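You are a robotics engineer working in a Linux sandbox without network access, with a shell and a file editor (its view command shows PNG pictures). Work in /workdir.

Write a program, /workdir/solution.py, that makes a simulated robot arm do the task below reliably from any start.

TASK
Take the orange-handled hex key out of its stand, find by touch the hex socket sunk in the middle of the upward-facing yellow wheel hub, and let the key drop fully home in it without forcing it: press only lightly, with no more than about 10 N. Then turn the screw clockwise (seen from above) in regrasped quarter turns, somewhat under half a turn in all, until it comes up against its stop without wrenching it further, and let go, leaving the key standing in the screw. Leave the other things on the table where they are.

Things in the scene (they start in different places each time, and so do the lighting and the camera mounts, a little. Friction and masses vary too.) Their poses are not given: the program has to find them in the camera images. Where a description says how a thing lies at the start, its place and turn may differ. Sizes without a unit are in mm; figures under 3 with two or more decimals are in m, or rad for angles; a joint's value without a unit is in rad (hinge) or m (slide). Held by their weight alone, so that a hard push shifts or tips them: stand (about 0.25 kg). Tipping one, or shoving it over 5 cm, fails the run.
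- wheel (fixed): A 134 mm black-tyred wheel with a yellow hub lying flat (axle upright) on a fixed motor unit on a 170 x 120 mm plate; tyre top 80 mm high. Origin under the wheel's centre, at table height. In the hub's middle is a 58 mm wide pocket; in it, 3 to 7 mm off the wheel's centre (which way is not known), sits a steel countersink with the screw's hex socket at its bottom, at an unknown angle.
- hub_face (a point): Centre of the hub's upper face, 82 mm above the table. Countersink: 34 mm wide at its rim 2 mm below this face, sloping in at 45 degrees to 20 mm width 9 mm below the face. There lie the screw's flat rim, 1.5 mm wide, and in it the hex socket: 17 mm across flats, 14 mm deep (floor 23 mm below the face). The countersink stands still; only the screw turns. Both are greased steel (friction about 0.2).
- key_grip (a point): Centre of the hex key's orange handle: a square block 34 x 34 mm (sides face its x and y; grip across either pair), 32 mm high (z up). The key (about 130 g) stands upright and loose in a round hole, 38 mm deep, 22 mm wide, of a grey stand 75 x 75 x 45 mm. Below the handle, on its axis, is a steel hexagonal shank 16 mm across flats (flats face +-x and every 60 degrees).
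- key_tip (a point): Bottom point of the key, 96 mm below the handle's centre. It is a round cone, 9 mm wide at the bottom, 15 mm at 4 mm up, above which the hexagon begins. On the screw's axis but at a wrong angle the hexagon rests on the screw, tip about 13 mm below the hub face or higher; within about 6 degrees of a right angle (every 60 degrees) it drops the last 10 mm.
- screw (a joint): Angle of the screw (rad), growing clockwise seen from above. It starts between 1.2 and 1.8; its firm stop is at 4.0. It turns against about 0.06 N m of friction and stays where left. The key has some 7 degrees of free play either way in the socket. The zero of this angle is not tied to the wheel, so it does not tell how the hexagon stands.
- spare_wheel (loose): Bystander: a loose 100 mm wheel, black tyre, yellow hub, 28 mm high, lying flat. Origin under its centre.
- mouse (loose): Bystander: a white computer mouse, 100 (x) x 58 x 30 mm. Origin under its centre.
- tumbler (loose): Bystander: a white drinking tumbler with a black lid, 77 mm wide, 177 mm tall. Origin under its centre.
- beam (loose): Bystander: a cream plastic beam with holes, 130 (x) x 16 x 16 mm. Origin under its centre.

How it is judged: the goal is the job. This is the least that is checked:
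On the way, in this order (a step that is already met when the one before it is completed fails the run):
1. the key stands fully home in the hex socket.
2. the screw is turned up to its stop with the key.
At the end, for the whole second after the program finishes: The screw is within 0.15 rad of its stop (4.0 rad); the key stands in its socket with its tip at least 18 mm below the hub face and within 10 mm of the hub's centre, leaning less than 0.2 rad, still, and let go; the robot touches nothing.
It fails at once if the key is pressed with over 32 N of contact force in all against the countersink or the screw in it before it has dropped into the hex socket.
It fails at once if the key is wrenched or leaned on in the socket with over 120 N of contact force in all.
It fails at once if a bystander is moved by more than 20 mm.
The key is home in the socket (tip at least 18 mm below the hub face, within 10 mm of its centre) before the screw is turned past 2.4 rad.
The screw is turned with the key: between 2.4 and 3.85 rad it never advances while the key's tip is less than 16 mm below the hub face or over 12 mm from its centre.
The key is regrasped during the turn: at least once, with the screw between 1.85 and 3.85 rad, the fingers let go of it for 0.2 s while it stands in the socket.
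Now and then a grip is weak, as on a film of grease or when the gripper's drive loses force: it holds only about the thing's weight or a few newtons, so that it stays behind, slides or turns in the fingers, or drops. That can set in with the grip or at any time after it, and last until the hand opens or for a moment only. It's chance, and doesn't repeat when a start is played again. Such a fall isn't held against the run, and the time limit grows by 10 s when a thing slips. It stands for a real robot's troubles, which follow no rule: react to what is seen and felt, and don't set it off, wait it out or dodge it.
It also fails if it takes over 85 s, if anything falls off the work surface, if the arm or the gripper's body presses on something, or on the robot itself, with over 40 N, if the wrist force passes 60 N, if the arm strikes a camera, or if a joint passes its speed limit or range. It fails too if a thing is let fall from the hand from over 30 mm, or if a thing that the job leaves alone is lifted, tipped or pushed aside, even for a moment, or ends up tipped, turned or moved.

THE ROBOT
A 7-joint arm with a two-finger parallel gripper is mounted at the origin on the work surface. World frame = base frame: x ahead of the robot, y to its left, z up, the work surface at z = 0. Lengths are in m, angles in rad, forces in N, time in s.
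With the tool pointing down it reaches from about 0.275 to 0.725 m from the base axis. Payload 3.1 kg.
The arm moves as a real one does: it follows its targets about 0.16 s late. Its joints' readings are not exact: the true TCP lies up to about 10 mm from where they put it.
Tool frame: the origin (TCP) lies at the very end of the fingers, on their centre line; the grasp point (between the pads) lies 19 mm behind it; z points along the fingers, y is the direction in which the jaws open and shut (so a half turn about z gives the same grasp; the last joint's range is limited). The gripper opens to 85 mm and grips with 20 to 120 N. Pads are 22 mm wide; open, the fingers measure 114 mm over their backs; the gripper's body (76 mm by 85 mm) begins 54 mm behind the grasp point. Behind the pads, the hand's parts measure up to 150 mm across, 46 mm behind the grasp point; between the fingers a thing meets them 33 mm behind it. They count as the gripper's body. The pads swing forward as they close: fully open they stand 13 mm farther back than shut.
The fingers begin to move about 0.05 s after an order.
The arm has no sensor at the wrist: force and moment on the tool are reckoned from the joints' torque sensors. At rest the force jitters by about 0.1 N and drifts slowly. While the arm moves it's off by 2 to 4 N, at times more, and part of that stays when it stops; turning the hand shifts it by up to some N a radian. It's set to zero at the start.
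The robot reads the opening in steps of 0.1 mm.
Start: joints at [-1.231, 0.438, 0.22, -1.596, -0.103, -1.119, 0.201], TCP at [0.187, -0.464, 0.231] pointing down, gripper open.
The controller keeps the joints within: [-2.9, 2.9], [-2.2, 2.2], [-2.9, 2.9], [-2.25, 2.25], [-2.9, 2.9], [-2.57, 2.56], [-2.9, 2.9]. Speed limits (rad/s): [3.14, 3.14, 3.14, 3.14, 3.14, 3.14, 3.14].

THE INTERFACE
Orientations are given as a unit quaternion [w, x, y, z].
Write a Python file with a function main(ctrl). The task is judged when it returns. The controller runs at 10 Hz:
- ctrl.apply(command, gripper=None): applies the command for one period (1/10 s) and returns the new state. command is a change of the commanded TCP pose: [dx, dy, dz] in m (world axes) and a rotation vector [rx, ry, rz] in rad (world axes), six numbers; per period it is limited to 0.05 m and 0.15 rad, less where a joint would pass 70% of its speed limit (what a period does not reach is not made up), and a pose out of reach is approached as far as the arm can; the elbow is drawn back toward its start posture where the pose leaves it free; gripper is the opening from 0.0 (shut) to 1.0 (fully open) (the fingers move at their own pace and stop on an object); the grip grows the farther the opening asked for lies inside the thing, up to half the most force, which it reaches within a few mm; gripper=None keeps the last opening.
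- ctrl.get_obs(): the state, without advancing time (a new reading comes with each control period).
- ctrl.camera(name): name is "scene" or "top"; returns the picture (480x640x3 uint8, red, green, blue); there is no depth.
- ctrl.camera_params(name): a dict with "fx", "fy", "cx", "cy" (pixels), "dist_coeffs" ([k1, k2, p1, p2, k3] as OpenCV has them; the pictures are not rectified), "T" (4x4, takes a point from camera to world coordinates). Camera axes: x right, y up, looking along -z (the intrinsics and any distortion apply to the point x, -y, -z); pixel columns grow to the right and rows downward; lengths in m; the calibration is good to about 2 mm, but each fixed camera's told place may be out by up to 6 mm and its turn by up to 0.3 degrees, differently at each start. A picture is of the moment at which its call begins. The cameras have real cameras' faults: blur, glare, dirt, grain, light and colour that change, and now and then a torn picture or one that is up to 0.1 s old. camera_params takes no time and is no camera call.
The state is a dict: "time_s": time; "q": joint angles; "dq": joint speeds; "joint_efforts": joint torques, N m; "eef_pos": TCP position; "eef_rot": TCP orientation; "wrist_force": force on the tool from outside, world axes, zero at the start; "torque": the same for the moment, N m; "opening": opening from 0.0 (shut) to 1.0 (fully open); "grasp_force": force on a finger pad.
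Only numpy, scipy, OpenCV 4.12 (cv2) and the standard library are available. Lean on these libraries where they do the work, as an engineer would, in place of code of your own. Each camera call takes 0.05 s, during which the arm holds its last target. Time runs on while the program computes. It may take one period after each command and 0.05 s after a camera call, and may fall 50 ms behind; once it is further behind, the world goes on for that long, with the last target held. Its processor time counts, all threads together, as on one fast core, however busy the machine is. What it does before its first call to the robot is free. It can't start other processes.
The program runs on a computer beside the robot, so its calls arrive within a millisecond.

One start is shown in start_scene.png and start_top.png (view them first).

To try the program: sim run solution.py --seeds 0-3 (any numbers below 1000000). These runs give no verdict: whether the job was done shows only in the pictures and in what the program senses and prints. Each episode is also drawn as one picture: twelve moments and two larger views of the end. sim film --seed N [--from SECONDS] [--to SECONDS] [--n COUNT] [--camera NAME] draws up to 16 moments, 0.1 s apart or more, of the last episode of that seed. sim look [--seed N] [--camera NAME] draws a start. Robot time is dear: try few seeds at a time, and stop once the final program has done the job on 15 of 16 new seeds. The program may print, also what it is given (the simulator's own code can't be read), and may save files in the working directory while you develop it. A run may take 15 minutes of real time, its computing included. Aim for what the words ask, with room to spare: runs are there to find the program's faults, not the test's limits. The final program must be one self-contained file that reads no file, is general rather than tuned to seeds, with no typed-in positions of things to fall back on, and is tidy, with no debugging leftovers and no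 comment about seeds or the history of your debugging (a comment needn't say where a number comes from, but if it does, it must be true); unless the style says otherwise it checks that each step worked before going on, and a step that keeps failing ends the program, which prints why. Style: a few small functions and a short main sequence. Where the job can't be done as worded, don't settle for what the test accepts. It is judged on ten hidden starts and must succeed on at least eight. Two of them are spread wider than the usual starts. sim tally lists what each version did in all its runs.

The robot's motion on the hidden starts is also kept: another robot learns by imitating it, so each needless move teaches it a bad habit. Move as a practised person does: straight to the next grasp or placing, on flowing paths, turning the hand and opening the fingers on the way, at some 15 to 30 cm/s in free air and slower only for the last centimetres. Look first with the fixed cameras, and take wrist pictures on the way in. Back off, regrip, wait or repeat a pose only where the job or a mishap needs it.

View /workdir/start_scene.png

View /workdir/start_top.png

```bash
cd /workdir; ls -la; sim --help; sim run --help; sim look --help; sim film --help; nproc; python3 -c "import cv2,scipy,numpy;print(cv2.__version__,scipy.__version__,numpy.__version__)"; python3 -c "import matplotlib"
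```

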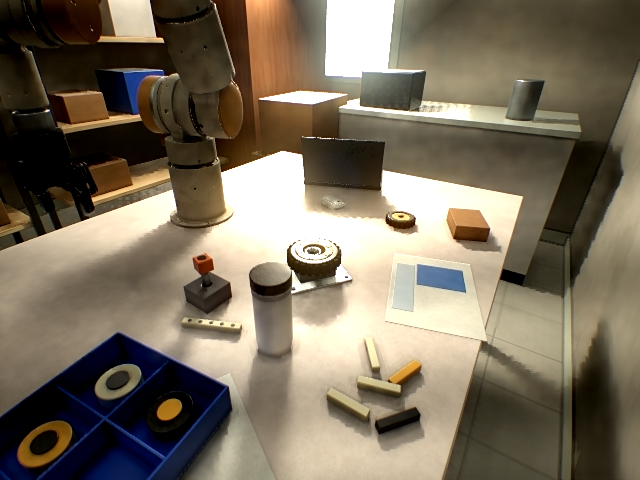

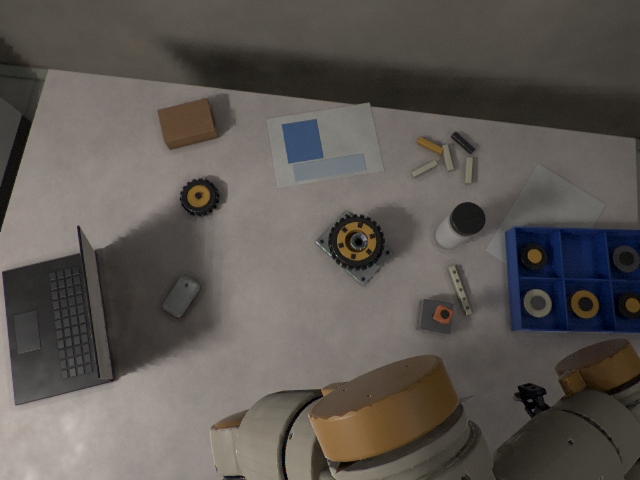

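```text
total 740
drwxr-xr-x  3 agent agent   4096 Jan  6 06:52 .
drwxr-xr-x 23 root  root    4096 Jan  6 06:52 ..
drwxr-xr-x  2 agent agent   4096 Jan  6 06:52 pics
-rw-r--r--  1 agent agent 366738 Jan  1  1970 start_scene.png
-rw-r--r--  1 agent agent 376810 Jan  1  1970 start_top.png
usage: sim [-h] {run,look,film,tally} ...

positional arguments:
  {run,look,film,tally}

options:
  -h, --help            show this help message and exit
usage: sim run [-h] [--seeds SEEDS] [--film] program

positional arguments:
  program

options:
  -h, --help     show this help message and exit
  --seeds SEEDS
  --film
usage: sim look [-h] [--seed SEED] [--camera CAMERA]

options:
  -h, --help       show this help message and exit
  --seed SEED
  --camera CAMERA
usage: sim film [-h] [--seed SEED] [--from START] [--to STOP] [--n N]
                [--camera CAMERA]

options:
  -h, --help       show this help message and exit
  --seed SEED
  --from START
  --to STOP
  --n N
  --camera CAMERA
4
4.12.0 1.16.1 2.3.5
Traceback (most recent call last):
  File "<string>", line 1, in <module>
    import matplotlib
ModuleNotFoundError: No module named 'matplotlib'
```

```bash
cd /workdir; mkdir -p data; cat > grab.py <<'E'
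import numpy as np, cv2, time, os, pickle
def main(ctrl):
    d={}
    for n in ("top","scene"):
        d[n+"_p"]=ctrl.camera_params(n)
        d[n]=[ctrl.camera(n) for _ in range(4)]
    d["obs"]=ctrl.get_obs()
    k=len([f for f in os.listdir("data") if f.startswith("g")])
    name="data/g_%d.pkl"%int(abs(d["top_p"]["T"][0][3])*1e7)
    pickle.dump(d,open(name,"wb"))
    print(name)
    if True: print(d["top_p"],d["scene_p"],d["obs"])
E
time sim run grab.py --seeds 0-1; ls data pics; sim look --seed 2; sim tally
```

```text
seed 0: ran (1.7 s)
  peaks (forces smoothed over 0.04 s; joint_speed as a share of its limit): {'wrist_N': 0.37, 'joint_speed': 0.0}
  printed:
    data/g_2640393.pkl
    {'fx': 463.7066666666666, 'fy': 463.8733333333333, 'cx': 321.42, 'cy': 239.59333333333333, 'dist_coeffs': array([ 8.700e-03, -5.664e-02, -3.500e-04,  8.000e-05,  3.764e-02]), 'T': array([[-0.02396503,  0.9734851 , -0.22749161,  0.26403934],
           [-0.99971009, -0.02386591,  0.00318684, -0.02619212],
           [-0.00232695,  0.22750203,  0.97377483,  1.19984822],
           [ 0.        ,  0.        ,  0.        ,  1.        ]])} {'fx': 339.4, 'fy': 338.48, 'cx': 316.53, 'cy': 232.51, 'dist_coeffs': array([ 0.057, -0.05 ,  0.   ,  0.   ,  0.   ]), 'T': array([[ 0.87050919, -0.24785474,  0.4251844 ,  0.90872425],
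           [ 0.49215109,  0.43660044, -0.75310515, -0.71680995],
           [ 0.00102498,  0.86483992,  0.50204667,  0.54911371],
           [ 0.        ,  0.        ,  0.        ,  1.        ]])} {'time_s': 0.4, 'q': array([-1.23071767,  0.44526833,  0.22055383, -1.60158851, -0.10176011,
           -1.11931346,  0.20132716]), 'dq': array([ 2.59920617e-03,  5.69608648e-04,  2.99748882e-03, -5.32512942e-04,
            1.31109381e-03, -2.93806781e-05, -4.50692128e-04]), 'joint_efforts': array([ 1.60596516e-01, -6.25051273e+01, -3.16376527e+00,  2.01398156e+01,
           -1.50141569e+00, -3.18778731e-01, -4.25571357e-02]), 'eef_pos': array([ 0.18622447, -0.45977707,  0.22579116]), 'eef_rot': array([-0.00403997,  0.82917342, -0.55895173, -0.00529957]), 'wrist_force': array([-0.54297078, -1.00976961,  0.33838024]), 'torque': array([-0.17694511,  0.08072952, -0.05408334]), 'grasp_force': 0.0, 'opening': 0.9998126463700234}
seed 1: ran (1.7 s)
  peaks (forces smoothed over 0.04 s; joint_speed as a share of its limit): {'wrist_N': 0.37, 'joint_speed': 0.0}
  printed:
    data/g_2465333.pkl
    {'fx': 463.7066666666666, 'fy': 463.8733333333333, 'cx': 321.42, 'cy': 239.59333333333333, 'dist_coeffs': array([ 8.700e-03, -5.664e-02, -3.500e-04,  8.000e-05,  3.764e-02]), 'T': array([[-3.83322637e-02,  9.71247154e-01, -2.34967239e-01,
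             2.46533317e-01],
           [-9.99214909e-01, -3.96111438e-02, -7.23680994e-04,
            -1.56195694e-02],
           [-1.00101942e-02,  2.34755028e-01,  9.72003021e-01,
             1.22090761e+00],
           [ 0.00000000e+00,  0.00000000e+00,  0.00000000e+00,
             1.00000000e+00]])} {'fx': 339.4, 'fy': 338.48, 'cx': 316.53, 'cy': 232.51, 'dist_coeffs': array([ 0.057, -0.05 ,  0.   ,  0.   ,  0.   ]), 'T': array([[ 0.87518345, -0.22962079,  0.42582653,  0.91151767],
           [ 0.48372275,  0.4005203 , -0.77820036, -0.73822372],
           [ 0.00813881,  0.88705005,  0.46160153,  0.51073914],
           [ 0.        ,  0.        ,  0.        ,  1.        ]])} {'time_s': 0.4, 'q': array([-1.23069183,  0.44527166,  0.22055502, -1.60159814, -0.10172011,
           -1.11931625,  0.20128749]), 'dq': array([ 2.48199283e-03,  4.35337613e-05,  2.75965923e-03, -2.26074151e-04,
            1.35615680e-03,  7.13747483e-04,  1.11321853e-04]), 'joint_efforts': array([-5.35388574e-01, -6.27594075e+01, -3.66968134e+00,  2.08155299e+01,
           -1.93386257e+00,  3.38424698e-02,  2.31335258e-02]), 'eef_pos': array([ 0.18624408, -0.45975835,  0.22578408]), 'eef_rot': array([-0.00406034,  0.82918727, -0.55893104, -0.00529953]), 'wrist_force': array([0.12756568, 0.80725112, 0.00614831]), 'torque': array([0.0245677 , 0.01419706, 0.01493942]), 'grasp_force': 0.0, 'opening': 0.9998126463700234}
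2 run
data:
g_2465333.pkl
g_2640393.pkl

pics:
picture: /workdir/pics/look_1.png
version 1, grab.py: 2 runs, on seeds 0-1; peak wrist force 0 N, highest fall 0 mm, largest shift of a thing to be left alone 0 mm
The program as it stands hasn't run.

real	0m7.157s
user	0m0.031s
sys	0m0.012s
```

View /workdir/pics/look_1.png

```bash
cd /workdir; cat > v.py <<'E'
import pickle,glob,cv2,numpy as np
rows=[]
for f in sorted(glob.glob('data/g_*.pkl')):
    d=pickle.load(open(f,'rb'))
    rows.append(np.hstack([d['top'][0],d['scene'][0]]))
cv2.imwrite('pics/a.png',np.vstack(rows)[...,::-1])
E
python3 v.py; sim look --seed 3 --camera top
```

View /workdir/pics/a.png

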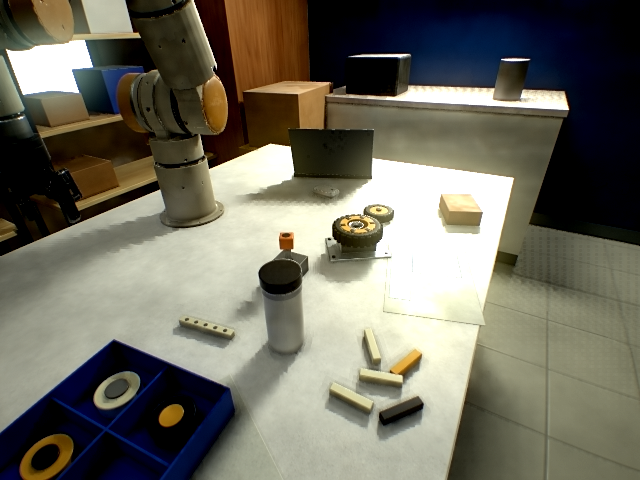

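```text
picture: /workdir/pics/look_2.png
```

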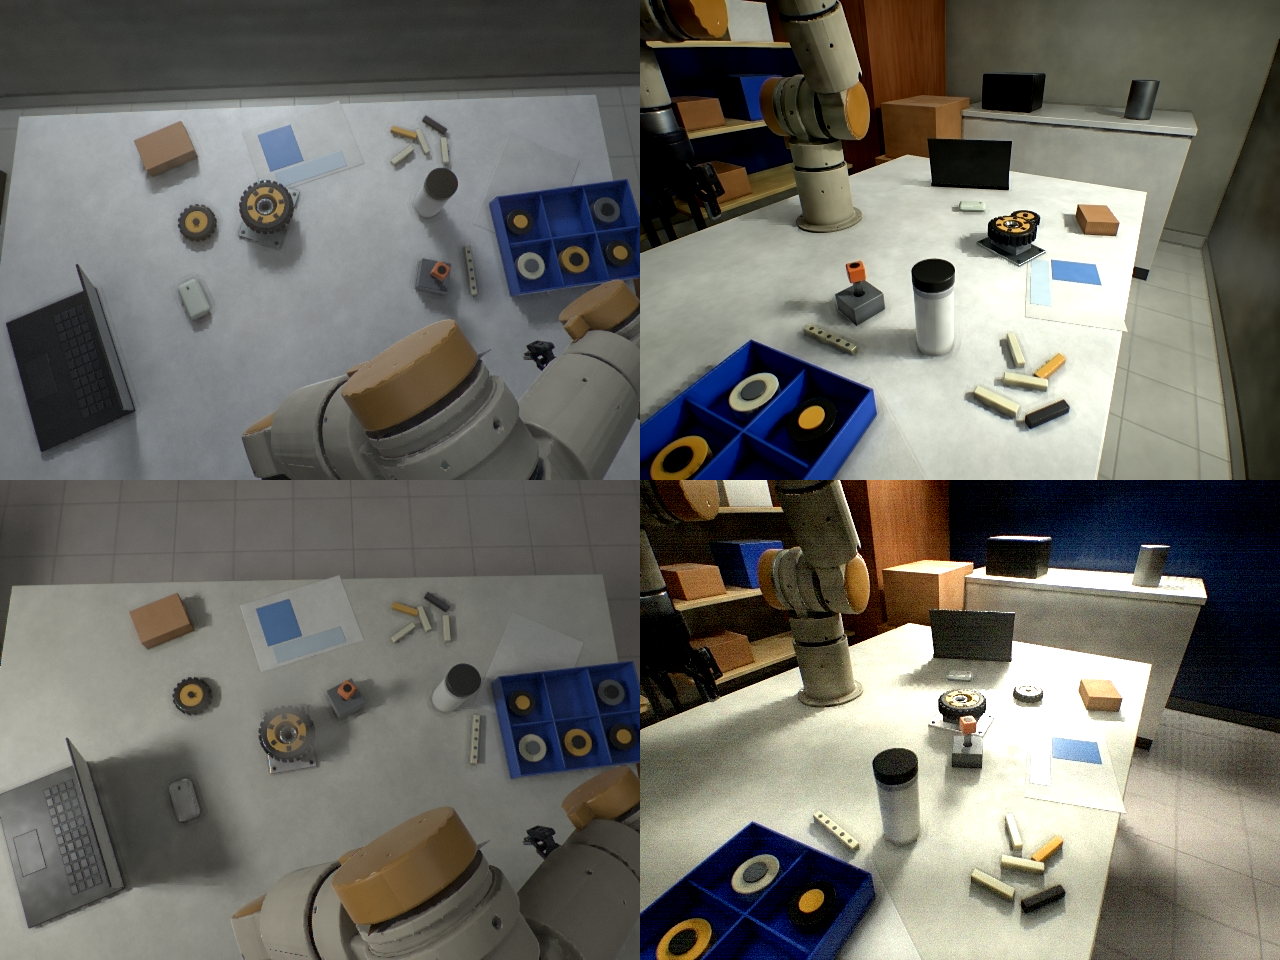

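```bash
cd /workdir; mkdir -p looks; time for s in $(seq 0 39); do for c in top scene; do p=$(sim look --seed $s --camera $c | awk '{print $2}'); mv $p looks/${c}_$s.png; done; done; python3 - <<'E'
import cv2,numpy as np
for c in ('top','scene'):
  for k in range(2):
    ims=[cv2.imread(f'looks/{c}_{s}.png') for s in range(20*k,20*k+20)]
    ims=[i[40:400,100:560] if c=='top' else i[130:400,100:520] for i in ims]
    cv2.imwrite(f'pics/m_{c}{k}.png',np.vstack([np.hstack(ims[i*4:i*4+4]) for i in range(5)]))
E
```

View /workdir/pics/m_top0.png

View /workdir/pics/m_scene0.png

```text

real	2m20.562s
user	0m2.735s
sys	0m0.800s
```

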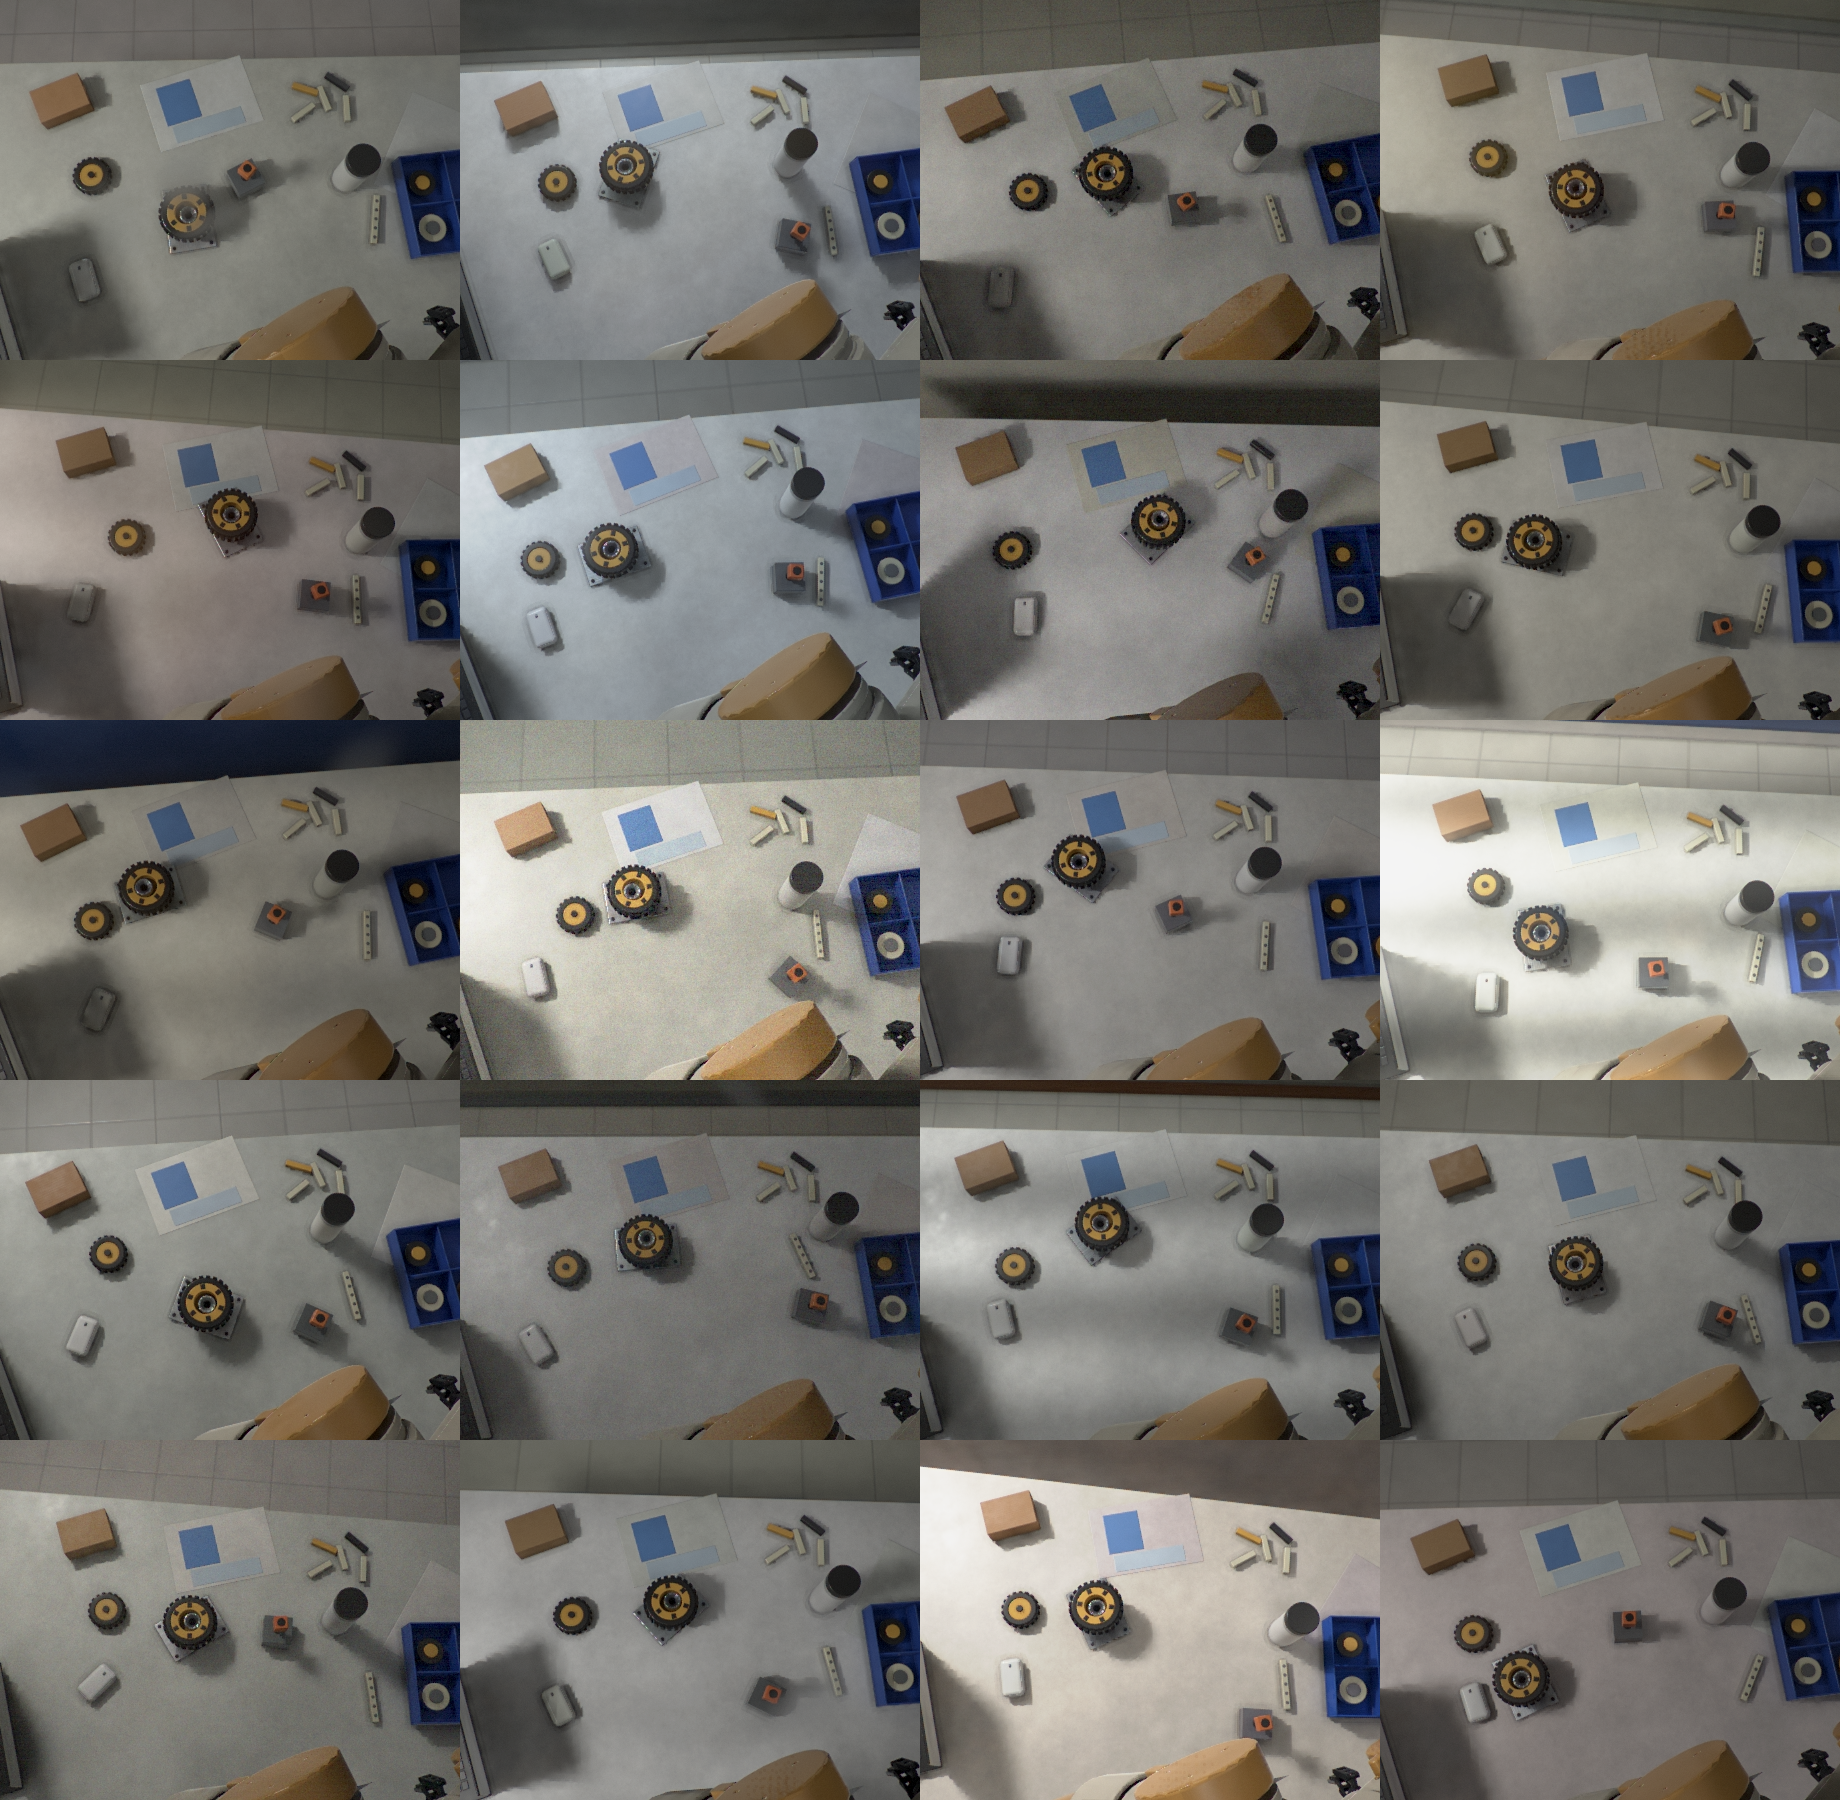

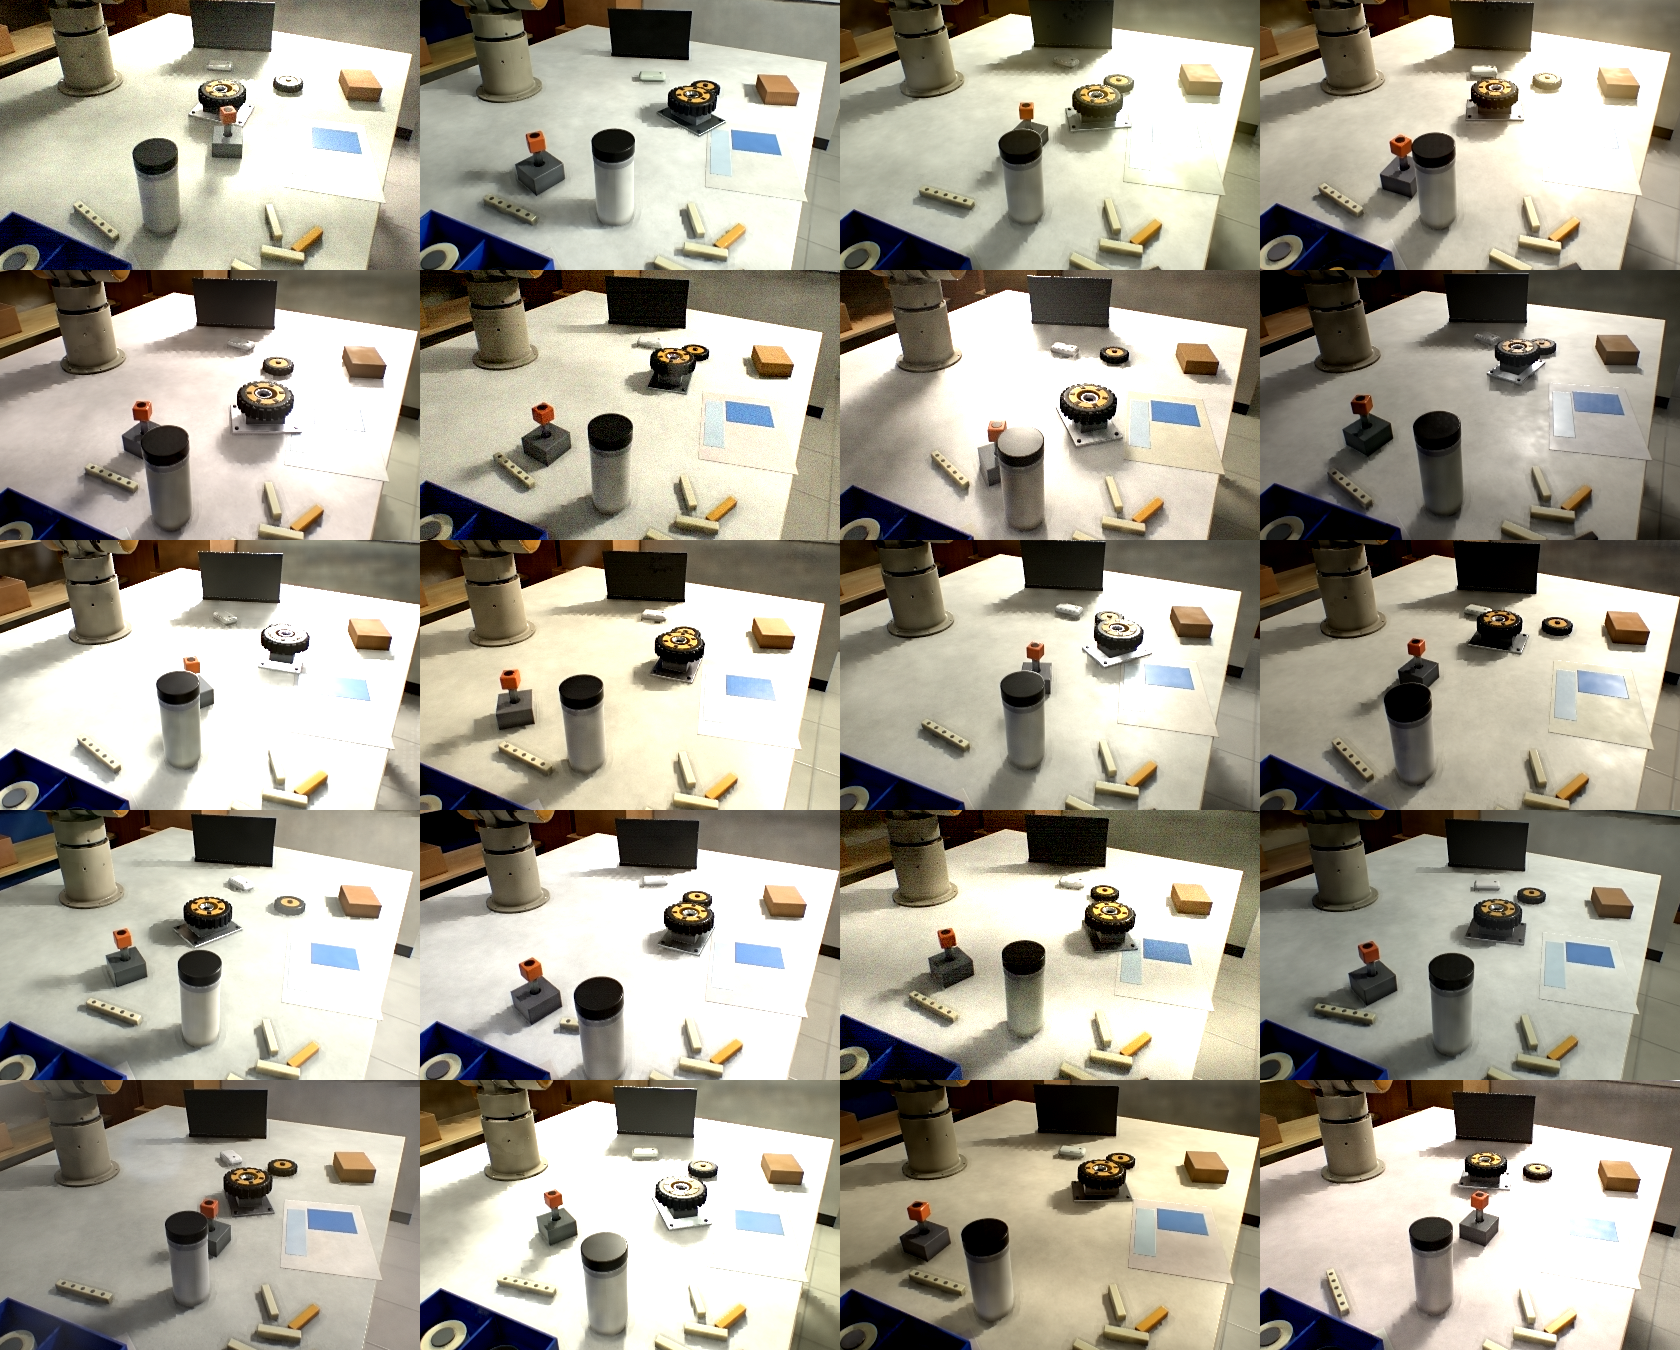

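```bash
cd /workdir; python3 - <<'E'
import cv2,numpy as np
ks=[];hs=[]
for s in range(40):
    im=cv2.imread(f'looks/top_{s}.png')
    hsv=cv2.cvtColor(cv2.GaussianBlur(im,(3,3),0),cv2.COLOR_BGR2HSV)
    m=((hsv[...,0]<13)&(hsv[...,0]>3)&(hsv[...,1]>110)).astype(np.uint8)
    m[:150]=0;m[380:]=0;m[:,:300]=0;m[:,520:]=0
    n,l,st,c=cv2.connectedComponentsWithStats(m)
    i=1+np.argmax(st[1:,4]);x,y=c[i].astype(int)
    ks.append(cv2.resize(im[y-20:y+24,x-24:x+20],None,fx=5,fy=5,interpolation=cv2.INTER_CUBIC))
    m=((hsv[...,0]<25)&(hsv[...,0]>14)&(hsv[...,1]>90)).astype(np.uint8)
    m[:150]=0;m[310:]=0;m[:,:150]=0;m[:,420:]=0
    n,l,st,c=cv2.connectedComponentsWithStats(m)
    i=1+np.argmax(st[1:,2]);x,y=c[i].astype(int)
    hs.append(cv2.resize(im[y-22:y+22,x-22:x+22],None,fx=5,fy=5,interpolation=cv2.INTER_CUBIC))
for n,a in (('k',ks),('h',hs)):
    cv2.imwrite(f'pics/z{n}.png',np.vstack([np.hstack(a[i*8:i*8+8]) for i in range(5)]))
E
```

View /workdir/pics/zk.png

View /workdir/pics/zh.png

```text
Traceback (most recent call last):
  File "<stdin>", line 9, in <module>
ValueError: attempt to get argmax of an empty sequence
```

```text
The path /workdir/pics/zk.png does not exist. Please provide a valid path.
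```

```text
The path /workdir/pics/zh.png does not exist. Please provide a valid path.
```

View /workdir/pics/m_top1.png

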